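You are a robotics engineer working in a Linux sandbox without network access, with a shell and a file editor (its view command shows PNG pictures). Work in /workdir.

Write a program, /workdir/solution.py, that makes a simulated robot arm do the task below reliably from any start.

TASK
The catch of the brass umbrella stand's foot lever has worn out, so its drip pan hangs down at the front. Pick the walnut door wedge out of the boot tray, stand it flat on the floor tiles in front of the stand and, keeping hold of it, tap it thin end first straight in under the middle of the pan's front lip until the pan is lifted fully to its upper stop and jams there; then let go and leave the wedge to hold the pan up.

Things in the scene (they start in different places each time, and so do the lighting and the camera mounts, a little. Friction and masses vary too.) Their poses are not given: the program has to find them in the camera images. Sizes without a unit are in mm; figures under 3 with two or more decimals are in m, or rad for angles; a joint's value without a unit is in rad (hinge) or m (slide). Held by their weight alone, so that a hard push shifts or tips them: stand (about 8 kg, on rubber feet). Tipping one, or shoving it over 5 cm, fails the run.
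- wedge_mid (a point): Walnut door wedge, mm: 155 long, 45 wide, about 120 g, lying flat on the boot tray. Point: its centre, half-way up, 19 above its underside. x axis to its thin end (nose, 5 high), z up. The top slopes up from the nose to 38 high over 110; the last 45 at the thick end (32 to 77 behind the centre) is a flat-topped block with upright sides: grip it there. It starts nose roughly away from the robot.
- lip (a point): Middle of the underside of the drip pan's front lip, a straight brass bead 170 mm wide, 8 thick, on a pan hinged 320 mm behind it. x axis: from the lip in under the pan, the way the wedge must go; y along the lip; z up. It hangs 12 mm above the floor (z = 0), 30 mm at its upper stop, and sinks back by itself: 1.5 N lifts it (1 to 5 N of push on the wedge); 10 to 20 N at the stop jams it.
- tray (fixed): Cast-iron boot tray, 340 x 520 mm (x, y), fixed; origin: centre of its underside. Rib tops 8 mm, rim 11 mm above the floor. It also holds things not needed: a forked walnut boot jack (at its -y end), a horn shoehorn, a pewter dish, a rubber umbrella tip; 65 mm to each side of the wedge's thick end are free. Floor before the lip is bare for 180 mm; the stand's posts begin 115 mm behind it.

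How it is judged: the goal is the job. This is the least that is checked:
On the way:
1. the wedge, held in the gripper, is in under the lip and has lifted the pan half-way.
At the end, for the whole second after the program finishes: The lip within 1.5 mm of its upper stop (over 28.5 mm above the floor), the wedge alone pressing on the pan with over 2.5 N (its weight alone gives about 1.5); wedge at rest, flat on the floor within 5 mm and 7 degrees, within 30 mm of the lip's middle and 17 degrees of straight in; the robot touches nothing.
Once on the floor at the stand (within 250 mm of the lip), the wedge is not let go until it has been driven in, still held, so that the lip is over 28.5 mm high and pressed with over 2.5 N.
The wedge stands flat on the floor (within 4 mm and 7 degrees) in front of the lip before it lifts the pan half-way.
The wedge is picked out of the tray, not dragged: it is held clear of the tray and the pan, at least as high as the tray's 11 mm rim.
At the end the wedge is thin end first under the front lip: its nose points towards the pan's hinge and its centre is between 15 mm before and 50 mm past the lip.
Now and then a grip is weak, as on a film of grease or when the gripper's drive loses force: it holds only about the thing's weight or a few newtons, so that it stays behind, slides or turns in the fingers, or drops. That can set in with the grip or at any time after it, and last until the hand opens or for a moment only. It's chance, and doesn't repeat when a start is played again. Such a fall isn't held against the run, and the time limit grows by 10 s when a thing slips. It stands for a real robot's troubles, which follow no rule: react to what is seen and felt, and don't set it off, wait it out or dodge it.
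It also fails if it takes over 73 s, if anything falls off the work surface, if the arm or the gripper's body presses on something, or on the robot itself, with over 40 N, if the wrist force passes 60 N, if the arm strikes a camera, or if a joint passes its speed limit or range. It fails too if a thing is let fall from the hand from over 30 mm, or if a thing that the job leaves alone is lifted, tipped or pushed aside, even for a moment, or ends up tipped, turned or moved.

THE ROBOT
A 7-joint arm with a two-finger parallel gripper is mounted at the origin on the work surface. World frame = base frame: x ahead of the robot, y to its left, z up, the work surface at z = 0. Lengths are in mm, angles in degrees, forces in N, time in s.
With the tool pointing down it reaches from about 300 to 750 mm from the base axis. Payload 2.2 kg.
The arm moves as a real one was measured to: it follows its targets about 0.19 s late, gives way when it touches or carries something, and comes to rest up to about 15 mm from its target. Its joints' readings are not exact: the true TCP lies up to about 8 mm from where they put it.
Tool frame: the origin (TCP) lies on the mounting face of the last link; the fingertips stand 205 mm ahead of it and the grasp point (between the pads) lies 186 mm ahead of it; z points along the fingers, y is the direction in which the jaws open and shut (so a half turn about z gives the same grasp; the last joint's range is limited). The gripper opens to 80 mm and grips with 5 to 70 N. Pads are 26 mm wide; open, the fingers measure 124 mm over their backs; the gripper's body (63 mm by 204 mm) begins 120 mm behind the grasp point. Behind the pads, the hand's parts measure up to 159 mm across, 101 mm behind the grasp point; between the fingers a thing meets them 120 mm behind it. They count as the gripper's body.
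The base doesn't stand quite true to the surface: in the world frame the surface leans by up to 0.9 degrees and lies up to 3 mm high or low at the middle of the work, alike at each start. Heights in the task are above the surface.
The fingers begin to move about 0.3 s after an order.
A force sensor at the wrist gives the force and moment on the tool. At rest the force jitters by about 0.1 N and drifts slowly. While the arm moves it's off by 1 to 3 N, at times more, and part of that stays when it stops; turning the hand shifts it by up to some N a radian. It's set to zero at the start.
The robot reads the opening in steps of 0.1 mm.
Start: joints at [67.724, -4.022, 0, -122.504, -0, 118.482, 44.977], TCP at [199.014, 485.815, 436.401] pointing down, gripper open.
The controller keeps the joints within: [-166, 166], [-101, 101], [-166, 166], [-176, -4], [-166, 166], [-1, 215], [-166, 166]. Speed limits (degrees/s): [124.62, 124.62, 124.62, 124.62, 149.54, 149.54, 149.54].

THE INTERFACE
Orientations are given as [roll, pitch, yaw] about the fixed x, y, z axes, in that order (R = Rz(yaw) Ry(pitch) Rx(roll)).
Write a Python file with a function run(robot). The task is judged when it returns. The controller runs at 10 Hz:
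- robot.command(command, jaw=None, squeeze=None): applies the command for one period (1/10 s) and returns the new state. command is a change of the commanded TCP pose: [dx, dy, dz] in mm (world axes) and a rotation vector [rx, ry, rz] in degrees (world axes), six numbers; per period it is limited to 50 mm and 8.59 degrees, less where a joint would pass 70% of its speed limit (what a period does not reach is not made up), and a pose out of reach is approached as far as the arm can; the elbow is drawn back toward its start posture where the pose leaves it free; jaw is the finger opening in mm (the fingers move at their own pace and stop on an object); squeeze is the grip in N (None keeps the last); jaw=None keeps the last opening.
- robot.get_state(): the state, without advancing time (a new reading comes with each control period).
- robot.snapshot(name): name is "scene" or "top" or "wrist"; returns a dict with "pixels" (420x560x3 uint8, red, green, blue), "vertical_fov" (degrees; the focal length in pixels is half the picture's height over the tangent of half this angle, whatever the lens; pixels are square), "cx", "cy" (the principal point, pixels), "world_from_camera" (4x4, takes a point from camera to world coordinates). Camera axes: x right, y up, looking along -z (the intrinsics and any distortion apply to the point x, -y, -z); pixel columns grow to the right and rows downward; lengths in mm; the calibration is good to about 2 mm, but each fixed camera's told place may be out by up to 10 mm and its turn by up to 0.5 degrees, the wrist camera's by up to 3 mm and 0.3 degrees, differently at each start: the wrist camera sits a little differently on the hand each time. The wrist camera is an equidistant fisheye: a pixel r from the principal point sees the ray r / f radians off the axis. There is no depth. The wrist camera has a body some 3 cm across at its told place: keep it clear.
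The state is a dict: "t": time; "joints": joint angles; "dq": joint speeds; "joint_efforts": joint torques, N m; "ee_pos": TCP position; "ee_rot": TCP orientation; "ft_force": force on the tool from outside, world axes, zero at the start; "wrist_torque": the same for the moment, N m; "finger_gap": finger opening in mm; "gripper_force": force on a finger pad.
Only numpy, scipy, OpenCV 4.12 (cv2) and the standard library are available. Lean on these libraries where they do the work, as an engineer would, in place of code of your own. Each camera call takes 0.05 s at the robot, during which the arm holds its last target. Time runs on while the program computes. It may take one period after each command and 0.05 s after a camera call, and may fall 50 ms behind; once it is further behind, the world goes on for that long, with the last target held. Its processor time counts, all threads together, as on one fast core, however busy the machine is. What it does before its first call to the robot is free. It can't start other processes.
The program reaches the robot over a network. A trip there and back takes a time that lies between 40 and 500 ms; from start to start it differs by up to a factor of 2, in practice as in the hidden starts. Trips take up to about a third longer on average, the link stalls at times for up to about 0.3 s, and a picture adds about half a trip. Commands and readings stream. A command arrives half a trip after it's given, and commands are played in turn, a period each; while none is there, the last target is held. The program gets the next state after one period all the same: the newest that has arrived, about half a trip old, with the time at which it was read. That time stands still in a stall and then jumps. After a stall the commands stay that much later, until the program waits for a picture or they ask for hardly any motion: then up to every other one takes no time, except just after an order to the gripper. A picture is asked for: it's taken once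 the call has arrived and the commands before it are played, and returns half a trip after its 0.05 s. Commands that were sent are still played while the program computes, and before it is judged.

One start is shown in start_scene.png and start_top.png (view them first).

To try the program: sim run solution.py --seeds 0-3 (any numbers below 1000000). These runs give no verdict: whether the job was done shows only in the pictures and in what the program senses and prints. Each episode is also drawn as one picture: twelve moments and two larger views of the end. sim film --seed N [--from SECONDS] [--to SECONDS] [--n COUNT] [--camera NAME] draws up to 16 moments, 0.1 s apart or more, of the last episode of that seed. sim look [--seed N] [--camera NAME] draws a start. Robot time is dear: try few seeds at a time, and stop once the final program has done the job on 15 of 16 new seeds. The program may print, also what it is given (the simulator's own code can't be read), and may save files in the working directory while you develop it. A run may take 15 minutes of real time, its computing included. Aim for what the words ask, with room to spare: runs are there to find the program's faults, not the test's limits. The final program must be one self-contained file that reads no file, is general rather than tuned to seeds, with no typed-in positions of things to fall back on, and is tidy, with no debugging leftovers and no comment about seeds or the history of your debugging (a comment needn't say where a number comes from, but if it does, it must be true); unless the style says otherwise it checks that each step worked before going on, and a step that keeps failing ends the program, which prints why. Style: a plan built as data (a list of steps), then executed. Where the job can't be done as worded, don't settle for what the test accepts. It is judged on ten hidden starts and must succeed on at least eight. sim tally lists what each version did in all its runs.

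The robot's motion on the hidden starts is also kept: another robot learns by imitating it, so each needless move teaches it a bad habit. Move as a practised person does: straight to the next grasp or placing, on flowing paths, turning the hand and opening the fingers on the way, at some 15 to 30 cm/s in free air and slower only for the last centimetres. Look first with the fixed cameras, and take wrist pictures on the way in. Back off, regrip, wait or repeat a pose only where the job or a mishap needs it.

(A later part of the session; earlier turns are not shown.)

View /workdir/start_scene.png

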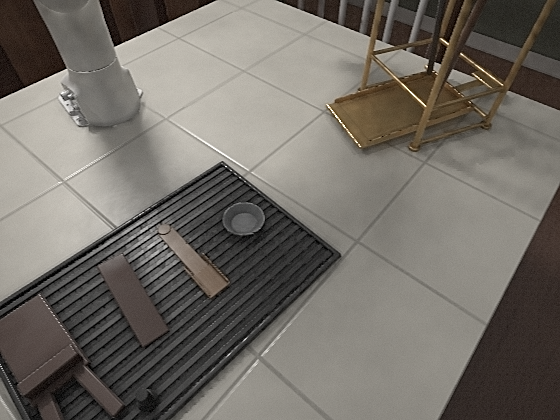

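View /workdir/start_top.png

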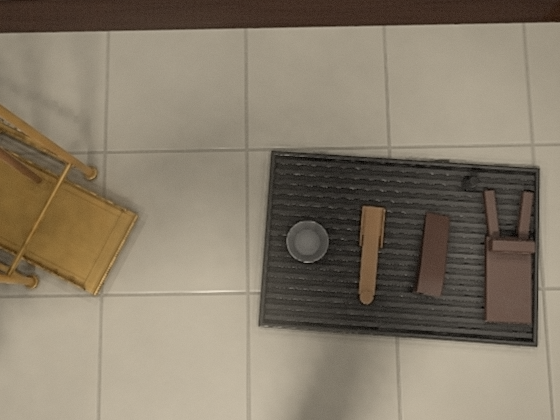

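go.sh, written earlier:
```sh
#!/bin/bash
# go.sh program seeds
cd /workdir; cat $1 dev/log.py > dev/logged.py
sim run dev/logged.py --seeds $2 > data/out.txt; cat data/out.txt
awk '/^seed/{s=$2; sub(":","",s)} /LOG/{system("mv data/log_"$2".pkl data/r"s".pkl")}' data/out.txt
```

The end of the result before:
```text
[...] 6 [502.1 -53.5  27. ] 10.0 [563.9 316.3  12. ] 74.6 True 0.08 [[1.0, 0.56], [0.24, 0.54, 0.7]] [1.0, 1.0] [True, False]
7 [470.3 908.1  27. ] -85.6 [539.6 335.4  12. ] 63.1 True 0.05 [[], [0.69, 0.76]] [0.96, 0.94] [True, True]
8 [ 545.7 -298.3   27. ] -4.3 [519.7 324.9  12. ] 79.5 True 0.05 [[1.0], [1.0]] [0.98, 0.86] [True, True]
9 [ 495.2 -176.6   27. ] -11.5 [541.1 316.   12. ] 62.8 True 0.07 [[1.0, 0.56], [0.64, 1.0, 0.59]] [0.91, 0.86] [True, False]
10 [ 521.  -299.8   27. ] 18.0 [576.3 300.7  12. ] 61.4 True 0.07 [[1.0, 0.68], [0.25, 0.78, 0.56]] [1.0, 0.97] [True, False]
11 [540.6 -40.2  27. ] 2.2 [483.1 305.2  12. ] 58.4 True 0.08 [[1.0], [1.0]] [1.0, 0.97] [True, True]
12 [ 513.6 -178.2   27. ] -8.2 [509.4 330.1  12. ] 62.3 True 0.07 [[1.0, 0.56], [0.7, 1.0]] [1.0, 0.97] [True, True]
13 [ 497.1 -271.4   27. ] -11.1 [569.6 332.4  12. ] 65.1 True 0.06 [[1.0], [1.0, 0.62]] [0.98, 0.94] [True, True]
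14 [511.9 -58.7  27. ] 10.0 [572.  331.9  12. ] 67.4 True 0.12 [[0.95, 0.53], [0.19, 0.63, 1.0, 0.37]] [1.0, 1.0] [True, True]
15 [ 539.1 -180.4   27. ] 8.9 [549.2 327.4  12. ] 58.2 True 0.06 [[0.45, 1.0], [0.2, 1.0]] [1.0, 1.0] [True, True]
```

```bash
cd /workdir; cat > dev/t4.py <<'E'
import sys; sys.path.insert(0,'/workdir')
from solution import *
import pickle,time
class R:
    def __init__(s,d): s.d=d
    def snapshot(s,n): return s.d[n]
rows=[]
for s,c,p in ((2,'scene',(551,-35,27)),(6,'scene',(502,-49,27)),(7,'top',(484,-32,27)),(7,'scene',(484,-32,27))):
    d=pickle.load(open(f'data/s{s}.pkl','rb')); v=View(R(d),c); x,y=v.project(np.array([p]))[0].astype(int)
    sl=np.s_[y-55:y+55,x-60:x+60]
    g=lambda a: cv2.cvtColor(a[sl].clip(0,255).astype(np.uint8),cv2.COLOR_GRAY2BGR)
    rows.append(np.hstack([d[c]['pixels'][sl][...,::-1],g(v.walnut*10),g(v.walnut*2000/v.light.clip(0,250)),g((v.walnut>5+0.005*v.light)*255)]))
    print(v.walnut[y-20,x],v.light[y-20,x],v.walnut[y,x])
cv2.imwrite('data/z.png',cv2.resize(np.vstack(rows),None,fx=3,fy=3))
E
python3 dev/t4.py
```

View /workdir/data/z.png

```text
0.040798187 158.29869 4.5856094
0.59096146 171.67065 7.4333725
5.2393036 434.87366 7.6128693
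0.0 195.65816 10.817947
```

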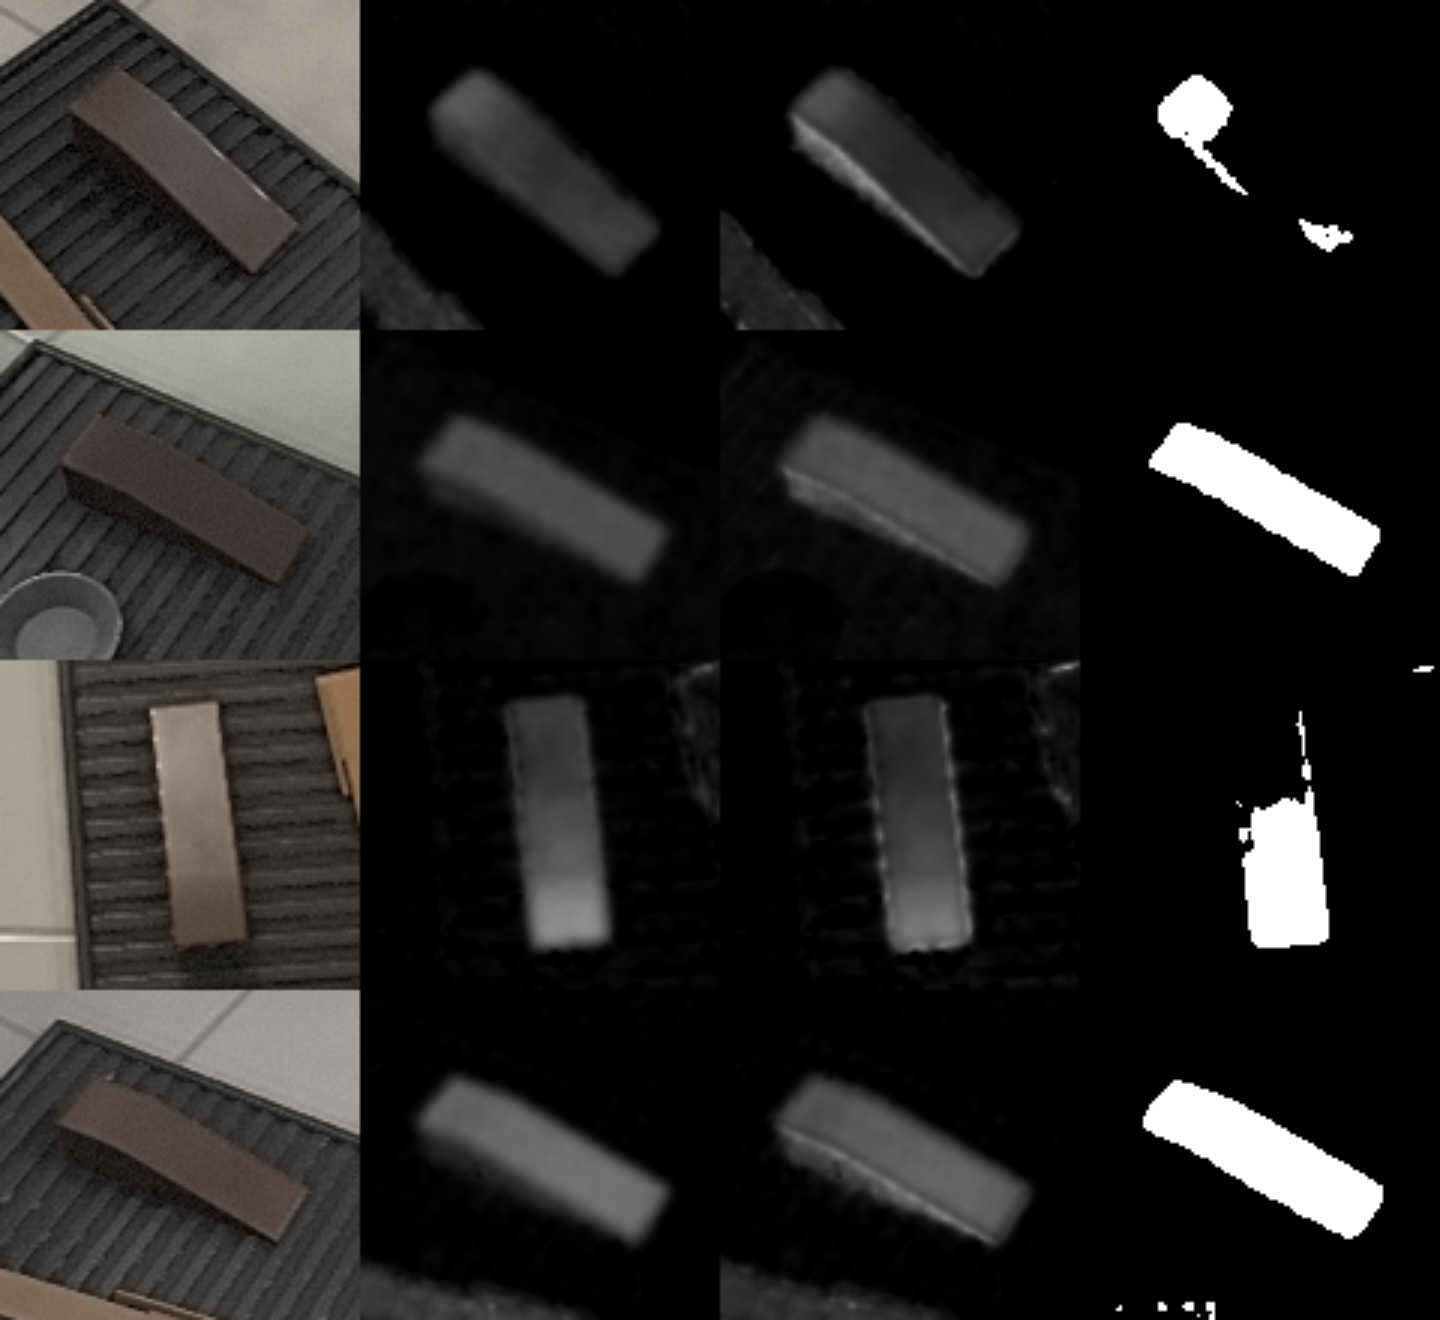

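```bash
cd /workdir; cat > dev/ed.py <<'E'
def sub(*pairs, f='/workdir/solution.py'):
    s=open(f).read()
    for a,b in zip(pairs[::2],pairs[1::2]):
        assert s.count(a)==1,(s.count(a),a)
        s=s.replace(a,b)
    open(f,'w').write(s)
def between(a,b,new,f='/workdir/solution.py'):
    s=open(f).read(); i=s.index(a); j=s.index(b,i) if b else len(s)
    open(f,'w').write(s[:i]+new+s[j:])
E
PYTHONPATH=dev python3 - <<'E'
from ed import *
sub('np.minimum(r - g, 2 * (r - 2 * g + b)).clip(0)','np.minimum(r - g, 2 * (r - g) - 2.3 * (g - b)).clip(0) * 220 / self.light.clip(90, 220)')
between('def wedge_patches','def fit_lip','''def wedge_patches(view, yaw):
    """Level poses of the wedge-sized walnut patches within reach, x axis within 90 degrees of yaw."""
    z = RIB_HEIGHT + HALF_HEIGHT
    places = []
    for threshold in (5, 3, 8):
        for outline in view.blobs(view.walnut > threshold, 5, 400, z):
            (x, y), (a, b), angle = cv2.minAreaRect(outline)
            new = all(np.hypot(x - u, y - v) > 6 for u, v in places)
            if new and 120 < max(a, b) < 205 and 28 < min(a, b) < 95 and 280 < np.hypot(x, y) < 820:
                places.append((x, y))
                yield Pose((x, y, z), turn("z", yaw + wrap(angle + 90 * (b > a) - yaw, 180)))


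def find_wedge(views, yaw):
    """For each view, where it puts the most wedge-like thing of all; None if it does not show it."""
    fits = [[fit(view, view.walnut, WEDGE, patch, (20, 20, 0, 0, 0, 15)) for patch in wedge_patches(view, yaw)]
            for view in views]
    wedge = best(sum(fits, []), 0.6)
    return [wedge and best([f for f in seen if np.linalg.norm(f[0].pos - wedge.pos) < 45], 0.6) for seen in fits]


''')
sub('[find_wedge(view, 0, 0.6) for view in views]','find_wedge(views, yaw=0)')
E
python3 dev/t3.py; dev/go.sh solution.py 2-3
```

```text
0 [ 559.6 -155.    27. ] -6.0 [542.9 306.   12. ] 57.3 True 0.11 [[0.93], [0.23, 0.9, 0.49, 0.44]] [1.0, 0.89] [True, False]
1 [ 562.9 -303.6   27. ] -0.3 [489. 321.  12.] 74.8 True 0.09 [[1.0], [0.35, 0.98, 0.52, 0.04]] [1.0, 0.97] [True, True]
2 [557.7 -39.   27. ] -4.1 [508.6 305.4  12. ] 60.1 True 0.07 [[0.87], [0.9]] [1.0, 1.0] [True, True]
3 [ 492.3 -293.9   27. ] 7.4 [489.4 291.6  12. ] 74.2 True 0.08 [[0.8], [0.96]] [1.0, 1.0] [True, True]
4 [555.8 -49.3  27. ] -10.3 [567.  312.4  12. ] 59.6 True 0.11 [[0.89], [0.14, 0.94, 0.21, 0.4]] [1.0, 1.0] [True, True]
5 [ 489.2 -294.6   27. ] 2.3 [558.8 323.9  12. ] 65.4 True 0.08 [[0.91], [0.74, 0.6, 0.62]] [0.96, 0.86] [True, True]
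6 [502.9 -54.3  27. ] 9.4 [563.9 316.3  12. ] 74.6 True 0.09 [[0.76, 0.55, 0.46], [0.21, 0.58, 0.96]] [1.0, 1.0] [True, False]
7 [487.7 -36.2  27. ] 6.9 [539.6 331.5  12. ] 63.6 True 0.08 [[0.77], [0.89]] [0.94, 0.97] [True, True]
8 [ 546.5 -298.    27. ] -3.9 [519.7 324.9  12. ] 79.5 True 0.1 [[1.0], [0.55, 0.95, 0.19]] [0.98, 0.86] [True, True]
9 [ 496.7 -177.9   27. ] -11.1 [541.1 316.   12. ] 62.8 True 0.1 [[0.85, 0.63], [0.62, 0.77, 0.64]] [0.91, 0.86] [True, False]
10 [ 522.3 -299.9   27. ] 18.3 [576.3 300.7  12. ] 61.4 True 0.11 [[0.98, 0.67], [0.34, 0.87, 0.47]] [1.0, 0.97] [True, False]
11 [541.4 -39.9  27. ] 2.1 [483.1 305.2  12. ] 58.4 True 0.13 [[0.98], [0.12, 0.9, 0.15]] [1.0, 0.97] [True, True]
12 [ 514.5 -175.8   27. ] -8.0 [509.4 330.1  12. ] 62.3 True 0.08 [[0.93, 0.57], [0.55, 0.95]] [1.0, 0.97] [True, True]
13 [ 498.5 -272.7   27. ] -10.7 [569.6 332.4  12. ] 65.1 True 0.07 [[0.86], [0.74, 0.24]] [0.98, 0.94] [True, True]
14 [513.1 -58.6  27. ] 10.1 [572.  331.9  12. ] 67.4 True 0.07 [[0.66], [0.2, 0.96, 0.49]] [1.0, 1.0] [True, True]
15 [ 539.1 -179.9   27. ] 9.0 [549.2 327.4  12. ] 58.2 True 0.07 [[0.95], [0.17, 0.95]] [1.0, 1.0] [True, True]
seed 2: ran (8.87 s, 0.17 s of it while the program computed)
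  peaks (forces smoothed over 0.04 s; joint_speed as a share of its limit): {'wrist_N': 2.23, 'joint_speed': 0.23}
  printed:
       fit W [556.1 -48.   32.3] [ 0.   0.  -4.3] 0.86
       fit W [556.2 -48.   32.5] [ 0.   0.  -4.3] 0.88
       fit W [556.3 -42.8  33.2] [ 0.   0.  -4.2] 0.72
       fit W [557.1 -46.3  36. ] [  0.3 -10.7  -3.6] 0.82
       fit W [569.2 -45.7  41. ] [-0.4 11.8 -6.9] 0.76
       fit W [569.1 -45.7  40.9] [-0.7 11.6 -7. ] 0.76
       fit W [562.8 -45.1  42.9] [-0.3  4.  -5.3] 0.64
    lift failed: the wedge is no longer between the fingers
    giving up
    LOG 398821
seed 3: ran (18.53 s, 0.05 s of it while the program computed)
  peaks (forces smoothed over 0.04 s; joint_speed as a share of its limit): {'wrist_N': 13.54, 'joint_speed': 0.35}
  printed:
       fit W [ 492.2 -296.7   34.7] [0.  0.  6.9] 0.89
       fit W [ 492.3 -296.7   34.8] [0. 0. 7.] 0.88
       fit W [ 493.9 -292.3   36.7] [0.  0.  7.2] 0.72
       fit W [ 497.8 -296.5   69.9] [-0.7 -3.1  8.1] 0.82
       fit W [ 498.  -296.5   69.9] [-0.6 -2.8  8.1] 0.83
       fit W [ 505.  -295.2   70.3] [-0.5 12.1  8. ] 0.68
       fit W [ 499.9 -296.    76.4] [-0.4 11.8  7.9] 0.53
       fit L [487.9 285.3  15.8] [ 0.   0.  64.6] 0.32
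       fit W [460.2 179.4 108.1] [-0.3 -1.5 70.5] 1.0
       fit L [492.7 298.7  32.2] [ 0.   0.  73.8] 0.98
       fit L [489.  297.8  24.3] [ 0.   0.  73.8] 0.93
       fit W [493.5 307.4  24.7] [ 0.   0.  74.2] 0.98
    jammed: depth 8.6 mm, push 11.4 N, slid -0.4 mm in the fingers
       fit L [493.5 297.3  31.7] [ 0.   0.  73.9] 1.0
       fit L [493.5 297.3  31.8] [ 0.   0.  73.9] 1.0
       fit W [493.9 305.1  24.4] [ 0.   0.  75.1] 0.98
    done: the wedge holds the pan up, its centre 7.7 mm past the lip
    LOG 411386
seed 2 drawn, picture: /workdir/pics/film_24_2.png
seed 3 drawn, picture: /workdir/pics/film_24_3.png
2 run
```

```bash
cd /workdir; python3 dev/show.py 2 4.5 9 2 | cut -c1-140; cp data/z.png data/z2.png; python3 dev/show.py 3 4.5 19 2 | cut -c1-140; python3 -c "
import cv2,numpy as np
a=cv2.imread('data/z2.png');b=cv2.imread('data/z.png');cv2.imwrite('data/z.png',np.vstack([a[420:],b]))"
```

View /workdir/data/z.png

```text
 4.71 g 504.1  -42.0   82.4 e   0.4   -2.0  -40.9 re   0.6   -0.4    0.1 p  0.4 F   0.0   -0.7    0.9 My  0.01 80.5 0 
 4.88 g 503.0  -44.6   60.4 e   1.2    0.6  -18.9 re   0.7   -0.6    0.1 p  0.6 F   0.3   -0.6    0.1 My  0.03 80.5 0 
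 5.10 g 501.5  -45.6   42.9 e   2.7    1.7   -1.4 re   0.9   -0.9    0.2 p  0.9 F   0.2   -0.5   -0.9 My  0.04 80.5 0 
 5.31 g 501.4  -45.1   40.8 e   2.9    1.2    0.7 re   0.8   -1.0    0.2 p  1.0 F  -0.2    0.0    0.1 My -0.00 80.5 0 0
  pic wrist 5.7
 5.95 g 501.6  -43.9   39.6 e   2.7   -0.0    1.8 re   0.2   -0.9    0.4 p  1.0 F  -0.3   -0.2    0.2 My  0.01 69.6 0 
 6.15 g 501.7  -43.4   39.6 e   2.7   -0.4    1.9 re   0.2   -0.9    0.3 p  0.9 F  -0.4    0.5    0.3 My  0.06 49.8 0 
 6.33 g 502.1  -43.0   39.5 e   2.3   -1.0    1.9 re   0.1   -0.9    0.3 p  0.9 F  -0.7   -0.3    2.1 My  0.25 43.1 59 
 6.53 g 502.4  -42.8   39.4 e   2.1   -1.1   13.9 re  -0.1   -0.9    0.4 p  0.9 F   0.0   -0.6    0.8 My  0.06 44.5 9 
 6.74 g 502.5  -42.9   39.2 e   2.0   -1.0   44.1 re  -0.2   -0.9    0.4 p  0.9 F  -0.5   -0.3    0.7 My  0.13 44.5 9 
 6.91 g 503.7  -43.2   40.8 e   0.7   -0.9   70.6 re  -0.2   -0.7    0.1 p  0.7 F  -0.6   -0.1   -1.1 My  0.09 44.4 9 
  pic wrist 7.375
  pic wrist 4.5
 4.61 g 433.9 -298.1  108.2 e   6.3   -3.8   -8.8 re   0.2   -1.0    0.0 p  1.0 F   0.2   -0.4   -0.6 My  0.03 80.5 0 
 4.83 g 436.2 -298.1  104.5 e   3.9   -4.7  -27.2 re   0.2   -1.2    0.0 p  1.2 F  -0.1    0.1    0.2 My -0.00 80.5 0 
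 5.00 g 438.4 -298.5   99.8 e   1.7   -4.7  -45.4 re   0.1   -0.8    0.0 p  0.8 F  -0.1   -0.2    0.3 My  0.02 80.5 0 
 5.19 g 440.0 -300.6   82.6 e   0.4   -2.4  -38.9 re   0.2   -0.7    0.1 p  0.7 F   0.0   -0.2    0.6 My  0.03 80.5 0 
 5.40 g 439.5 -301.7   57.6 e   0.9   -1.5  -13.9 re   0.2   -1.0    0.1 p  1.0 F   0.2   -0.0   -0.3 My  0.02 80.5 0 
 5.62 g 438.1 -301.4   43.8 e   2.3   -1.9   -0.1 re   0.1   -1.3    0.1 p  1.3 F   0.1   -0.2   -0.7 My  0.02 80.5 0 
 5.79 g 438.7 -301.0   42.4 e   1.7   -2.2    1.3 re  -0.1   -1.0    0.2 p  1.0 F  -0.0   -0.2   -0.1 My  0.03 80.5 0 0
  pic wrist 6.0833
 6.33 g 440.0 -299.8   40.3 e   0.3   -3.2    3.4 re  -0.7   -0.5    0.4 p  0.5 F  -0.1   -0.2   -0.1 My  0.04 70.5 0 
 6.51 g 440.3 -299.6   40.2 e  -0.1   -3.4    3.5 re  -0.7   -0.5    0.3 p  0.5 F   0.0   -0.2    0.2 My  0.03 53.1 0 
 6.72 g 440.7 -300.0   40.2 e  -0.4   -2.9    3.5 re  -0.7   -0.5   -0.0 p  0.5 F  -0.2    0.3    1.2 My  0.13 43.0 60 
 6.92 g 440.7 -300.3   40.2 e  -0.4   -2.7   15.3 re  -0.7   -0.4   -0.3 p  0.4 F  -0.1    0.1    0.9 My  0.11 43.0 60 
 7.12 g 440.6 -300.5   40.4 e  -0.3   -2.5   45.2 re  -0.7   -0.5   -0.5 p  0.5 F  -0.0   -0.0   -1.6 My  0.08 43.0 60 
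 7.32 g 442.7 -303.0   46.7 e  -2.1    0.3   67.0 re  -0.1   -0.2   -0.6 p  0.2 F  -0.3   -0.3   -2.5 My  0.08 43.0 60 
  pic wrist 7.6583
 7.88 g 448.1 -305.3  110.9 e  -4.2   22.6    7.6 re   0.3    0.8    2.5 p -0.9 F  -0.1   -0.3   -0.7 My  0.14 43.0 60 
 8.10 g 448.8 -301.4  110.0 e   1.1   57.3   11.2 re   0.5    0.2    7.6 p -0.7 F  -0.2   -1.3   -1.5 My  0.17 43.0 60 
 8.31 g 452.4 -277.7  109.7 e   6.9   84.9   13.1 re   0.4   -0.5   12.3 p -0.4 F  -0.3   -1.0   -1.2 My  0.12 43.0 60 
 8.48 g 453.6 -245.5  111.8 e  17.7  103.1   11.4 re   0.1   -1.0   15.9 p -0.4 F   0.2   -1.2   -1.2 My  0.14 43.0 60 
 8.69 g 453.6 -195.1  114.6 e  31.7  101.0    8.4 re  -0.5   -1.5   16.4 p -0.5 F   0.3   -0.2   -1.2 My  0.11 43.0 60 
 8.89 g 452.2 -140.3  116.5 e  45.6   91.9    5.5 re  -0.9   -2.1   16.2 p -0.4 F   0.2   -0.5   -1.8 My  0.08 43.0 60 
 9.09 g 451.0  -89.3  117.1 e  60.0   83.9    3.1 re  -0.7   -2.5   16.0 p -0.5 F   0.6   -0.2   -1.3 My  0.10 43.0 60 
 9.31 g 450.5  -34.1  116.4 e  70.2   70.7    0.8 re  -0.6   -2.5   15.2 p -0.9 F  -1.3   -0.4   -0.8 My  0.12 43.0 60 
 9.51 g 450.4   17.6  115.3 e  75.8   57.2   -2.6 re  -0.7   -2.4   14.5 p -1.5 F  -0.1   -1.0   -1.1 My  0.12 43.0 60 
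 9.69 g 449.0   64.3  115.7 e  67.9   37.3   -9.1 re  -0.6   -2.0   12.0 p -2.0 F  -0.5   -0.4   -0.7 My  0.13 43.0 60 
  pic wrist 10.15
10.25 g 443.1  143.5  101.6 e   5.7   -4.9   -7.2 re  -0.3   -0.7    0.7 p -2.9 F   0.1    0.1   -1.9 My  0.12 43.0 60 
10.45 g 444.1  144.1   99.5 e   4.1   -4.2  -30.1 re  -0.4    0.7    0.4 p -2.9 F  -0.2    0.1   -1.2 My  0.18 43.0 60 
10.64 g 445.1  145.0   92.0 e   2.2   -3.4  -48.4 re  -0.4    2.2    0.3 p -2.9 F  -0.3    0.3   -1.0 My  0.17 43.0 60 
10.86 g 444.6  143.8   66.5 e   3.1   -3.6  -36.7 re  -0.5    1.8   -0.3 p -1.8 F   0.5   -0.3   -1.4 My  0.14 43.0 60 
11.04 g 441.8  142.9   42.0 e   4.7   -6.1  -15.2 re  -0.8    0.6   -0.3 p -0.6 F  -0.1    0.4   -1.9 My  0.12 43.0 60 
11.25 g 441.7  143.7   28.0 e   3.9   -6.4   -4.2 re  -1.1    0.0   -0.3 p -0.0 F  -2.0    3.0    9.8 My  0.96 43.0 60 
11.43 g 444.2  144.1   28.1 e   8.9   -4.1   -8.1 re  -0.9    0.0   -0.3 p -0.0 F   0.1    1.0    2.3 My  0.05 43.0 60 
11.63 g 445.2  144.4   28.0 e  21.3   -3.3   -8.0 re  -0.7    0.0   -0.3 p -0.0 F  -1.0    0.8    3.8 My  0.43 43.0 60 
11.82 g 447.4  147.9   28.0 e  25.6   -2.2   -8.0 re  -0.5    0.0   -0.3 p -0.0 F  -1.4    0.1    3.0 My  0.51 43.0 60 
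12.05 g 451.9  161.9   28.0 e  20.4   -1.7   -8.1 re  -0.2    0.3   -0.3 p -0.3 F  -1.1    0.1    3.3 My  0.44 43.0 60 
12.25 g 455.2  171.4   28.1 e  23.4   -1.1   -8.1 re   0.0    0.5   -0.4 p -0.5 F  -1.2    0.3    4.5 My  0.53 43.0 60 
12.46 g 458.9  180.2   28.2 e  22.0    0.0   -8.2 re   0.3    0.7   -0.4 p -0.7 F  -1.5    0.1    3.5 My  0.53 43.0 60 
12.65 g 462.4  191.9   27.9 e  22.1    0.2   -7.9 re   0.5    0.9   -0.4 p -0.9 F  -2.4    0.2    5.5 My  1.08 42.9 60 
12.85 g 464.8  199.1   27.9 e  24.6    0.5   -7.9 re   0.5    0.8   -0.4 p -0.8 F  -2.7    0.2    4.2 My  1.05 42.9 60 
13.04 g 467.5  209.1   27.8 e  22.6    0.4   -7.8 re   0.4    0.9   -0.3 p -0.9 F  -2.3    0.0    4.3 My  0.99 42.9 60 
13.26 g 470.4  220.1   27.8 e  22.4    0.2   -7.8 re   0.4    0.9   -0.4 p -0.9 F  -2.6    0.6    4.1 My  0.98 42.9 60 
13.45 g 472.8  227.8   27.7 e  23.0    0.4   -7.7 re   0.4    0.8   -0.4 p -0.8 F  -2.4    0.1    4.2 My  0.96 42.9 60 
13.63 g 475.3  237.2   27.7 e  22.4    0.3   -7.7 re   0.4    0.8   -0.4 p -0.8 F  -2.2    0.1    3.9 My  0.90 42.9 60 
13.82 g 477.9  246.3   27.6 e  25.6    0.2   -7.7 re   0.4    0.8   -0.5 p -0.8 F  -2.5   -0.1    4.2 My  0.89 42.9 60 
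14.05 g 479.6  253.1   27.4 e  24.9    0.0   -7.5 re   0.2    0.5   -0.4 p -0.5 F  -5.3    0.4    5.4 My  1.88 42.9 60 
  pic wrist 14.4583
14.57 g 480.2  254.4   27.4 e  22.0    0.2   -6.6 re  -0.2   -0.7   -0.3 p  0.6 F -11.4    1.9    6.9 My  3.17 43.0 60 
14.78 g 480.2  254.3   27.4 e   9.2    0.1   -2.7 re  -0.1   -0.3   -0.1 p  0.6 F -11.0    2.1    6.9 My  3.00 43.0 60 
14.93 g 480.2  254.2   27.4 e   0.1    0.0    0.0 re   0.0   -0.1    0.0 p  0.6 F  -8.7    2.9    6.7 My  2.35 43.0 60 
15.18 g 480.2  254.0   27.4 e   0.3    0.1    0.1 re   0.0   -0.1    0.0 p  0.6 F  -5.1    4.3    5.9 My  1.22 43.0 60 
15.38 g 480.2  254.0   27.4 e   0.4    0.1    0.0 re   0.0   -0.1    0.0 p  0.6 F  -4.3    4.4    5.5 My  1.03 43.0 60 
15.56 g 480.3  253.9   27.4 e   0.4    0.2    0.0 re   0.0   -0.1    0.0 p  0.6 F  -3.8    4.3    5.1 My  0.87 43.0 60 
15.75 g 480.4  253.6   27.4 e   0.7    0.4    0.1 re   0.0   -0.1    0.0 p  0.7 F  -0.3    0.1   -0.2 My  0.03 50.7 0 
15.97 g 481.1  252.3   27.3 e   1.3    1.4    3.3 re   0.1   -0.2    0.1 p  0.7 F  -0.3    0.0   -0.2 My -0.00 63.7 0 
16.16 g 481.2  252.1   27.3 e  -1.8    1.4   21.3 re   0.1   -0.2    0.1 p  0.8 F  -0.0    0.0   -0.1 My -0.02 64.0 0 
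16.36 g 481.2  252.1   27.3 e  -9.8    1.3   50.3 re   0.2   -0.3    0.1 p  0.8 F  -0.2    0.0   -0.1 My -0.00 64.0 0 
16.56 g 482.6  252.0   28.9 e -16.4    2.5   65.8 re   0.3   -0.2    0.1 p  0.7 F  -0.1    0.2   -0.9 My -0.00 64.0 0 
  pic wrist 17.1583
```

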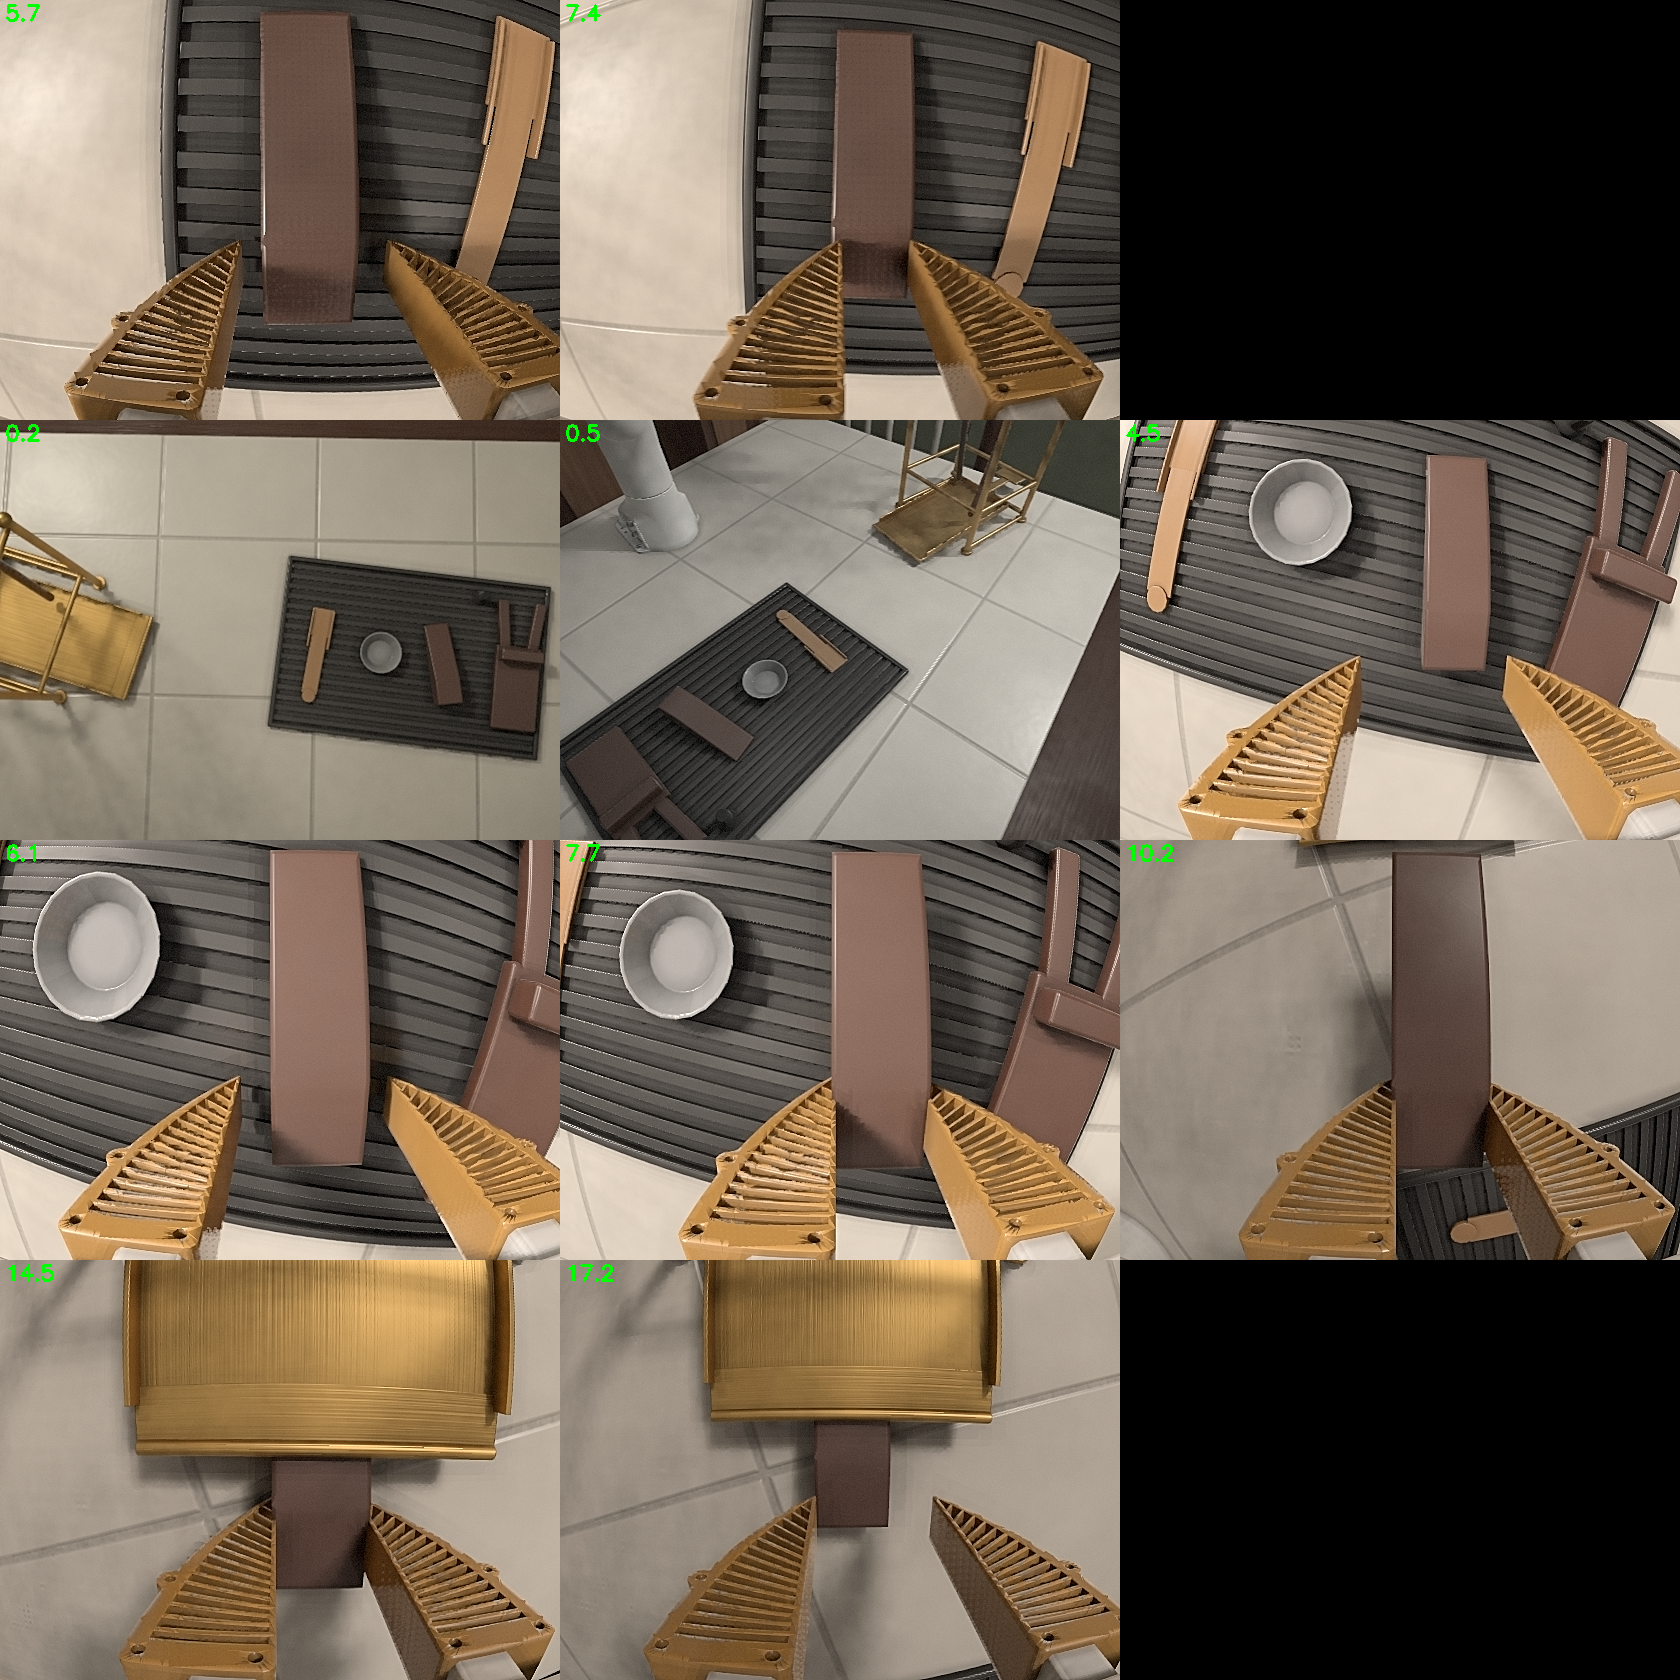

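```bash
cd /workdir; cat > dev/t5.py <<'E'
import sys; sys.path.insert(0,'/workdir')
from solution import *
import pickle
np.set_printoptions(suppress=True,linewidth=200)
class R:
    def __init__(s,d): s.d=d
    def snapshot(s,n): return s.d
def mk(shot,c,var):
    v=View(R(shot),c); raw=v.walnut*v.light.clip(90,220)/220
    B=lambda a,s: cv2.GaussianBlur(a,(0,0),s)
    v.walnut={'norm':lambda:v.walnut,'raw':lambda:raw,'blur2':lambda:raw*220/B(v.light,2).clip(90,220),
      'sqrt':lambda:raw*np.sqrt(220/B(v.light,1.5).clip(60,220)),'low':lambda:raw*150/B(v.light,1.5).clip(70,150)}[var]()
    return v
D=[pickle.load(open(f'data/s{s}.pkl','rb')) for s in range(16)]
truth=[mean_pose([w for w in find_wedge([mk(d[c],c,'norm') for c in('top','scene')],0) if w]) for d in D]
for var in ('norm','raw','blur2','sqrt','low'):
    print(var)
    for c in ('top','scene'):
        T,F=[],[]
        for d,t in zip(D,truth):
            v=mk(d[c],c,var); fs=[fit(v,v.walnut,WEDGE,p,(20,20,0,0,0,15)) for p in wedge_patches(v,0)]
            T.append(max([f[1] for f in fs if np.linalg.norm(f[0].pos-t.pos)<30],default=0)); F.append(max([f[1] for f in fs if np.linalg.norm(f[0].pos-t.pos)>=30],default=0))
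        print('  ',c,np.sort(T).round(2)[:6],np.sort(F).round(2)[-3:])
    out=[]
    for s,idx in ((0,(2,3,4,5,6)),(1,(2,3,4,5,6)),(3,(3,4,5))):
        ev=[e for e in pickle.load(open(f'data/r{s}.pkl','rb')) if e[0]=='s']
        for i in idx:
            v=mk(ev[i][2],'wrist',var); hand=v.pose*Pose((79.3,21.4,166.9),turn('xyz',(164.6,0,-90))).inv()
            w,sc=fit(v,v.walnut,WEDGE,hand*GRIP.inv(),(10,3,10,0,10,2),lambda p:(p[:,0]>-22)|(abs(p[:,1])<19))
            h=hand.inv()*w; out.append([h.pos[0],h.pos[2],h.rot.as_euler('xyz',degrees=True)[1],sc*10])
    print(np.array(out).T.round(1))
E
python3 dev/t5.py
```

```text
norm
   top [0.66 0.76 0.77 0.8  0.85 0.86] [0.57 0.63 0.67]
   scene [0.74 0.74 0.77 0.87 0.89 0.9 ] [0.58 0.62 0.64]
[[ 49.2  49.5  50.1  50.9  50.6  53.1  52.2  53.3  53.1  53.1  50.6  51.7  54.2]
 [ -8.4  -7.9  -9.6 -10.4 -10.4  -9.5  -9.2  -9.2 -10.9 -10.6  -3.6  -3.8  -4.2]
 [ -5.4  -5.3  -2.7  -1.2  -1.3  -1.2  -2.9  -1.2  -0.8  -0.9  -7.7  -3.4   1.1]
 [  9.    9.3   9.8  10.   10.    9.5   9.4   9.8  10.   10.    8.3   8.4   9.8]]
raw
   top [0.92 0.97 0.97 0.97 0.98 0.98] [0.58 0.62 0.69]
   scene [0.7  0.72 0.79 0.84 0.87 0.91] [0.6  0.64 0.66]
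[[ 50.   50.5  50.3  50.9  50.9  52.9  53.   53.1  54.   53.7  52.8  52.   53.3]
 [ -9.5  -9.2  -9.6  -9.5  -9.4  -9.5  -9.3  -9.5 -10.2  -9.8  -4.4  -3.4  -3.7]
 [ -3.3  -2.6  -2.4  -1.   -0.8  -1.4  -1.6  -1.4   1.    0.1  -3.9  -2.5  -0.7]
 [  9.9   9.9  10.    9.6   9.5  10.   10.   10.    9.9  10.    9.9   9.8  10. ]]
blur2
   top [0.82 0.83 0.92 0.92 0.95 0.97] [0.55 0.58 0.6 ]
   scene [0.9  0.93 0.95 0.95 0.96 0.97] [0.59 0.61 0.63]
[[ 49.7  50.1  50.1  51.2  50.8  53.2  53.   53.1  53.4  53.3  53.2  51.9  53.4]
 [ -8.8  -8.4  -9.5 -10.6 -10.3  -9.4  -9.3  -9.2 -10.8 -10.5  -4.6  -3.6  -3.8]
 [ -4.2  -3.9  -2.8  -1.1  -1.5  -1.   -1.5  -1.6  -0.4  -0.7  -3.1  -2.8  -0.5]
 [  9.4   9.7  10.    9.8  10.    9.9   9.9   9.9  10.   10.    9.    9.3  10. ]]
sqrt
   top [0.91 0.92 0.92 0.94 0.97 0.97] [0.52 0.66 0.68]
   scene [0.94 0.94 0.94 0.95 0.95 0.96] [0.65 0.66 0.74]
[[ 49.5  50.2  50.2  51.1  51.1  53.   53.   53.1  53.6  53.4  52.9  51.9  53.5]
 [ -9.   -8.5  -9.5 -10.3 -10.1  -9.5  -9.2  -9.3 -10.5 -10.2  -4.5  -3.5  -3.8]
 [ -4.5  -3.7  -2.7  -1.   -1.   -1.3  -1.6  -1.5   0.2  -0.4  -3.6  -2.7  -0.4]
 [  9.6   9.7  10.    9.9   9.9  10.   10.   10.   10.    9.9   9.2   9.3  10. ]]
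low
   top [0.82 0.88 0.91 0.94 0.95 0.97] [0.58 0.62 0.7 ]
   scene [0.84 0.87 0.94 0.95 0.99 0.99] [0.6  0.64 0.66]
[[ 50.2  50.7  50.3  50.7  50.9  52.9  53.   53.1  54.   53.6  53.   52.1  53.3]
 [ -9.5  -9.2  -9.6  -9.9 -10.   -9.5  -9.2  -9.5 -10.2  -9.9  -4.5  -3.4  -3.8]
 [ -2.9  -2.2  -2.4  -1.5  -1.2  -1.4  -1.6  -1.4   0.9  -0.1  -3.4  -2.4  -0.7]
 [  9.5   9.8  10.    9.5  10.   10.   10.   10.    9.9   9.8   9.7   9.8  10. ]]
```

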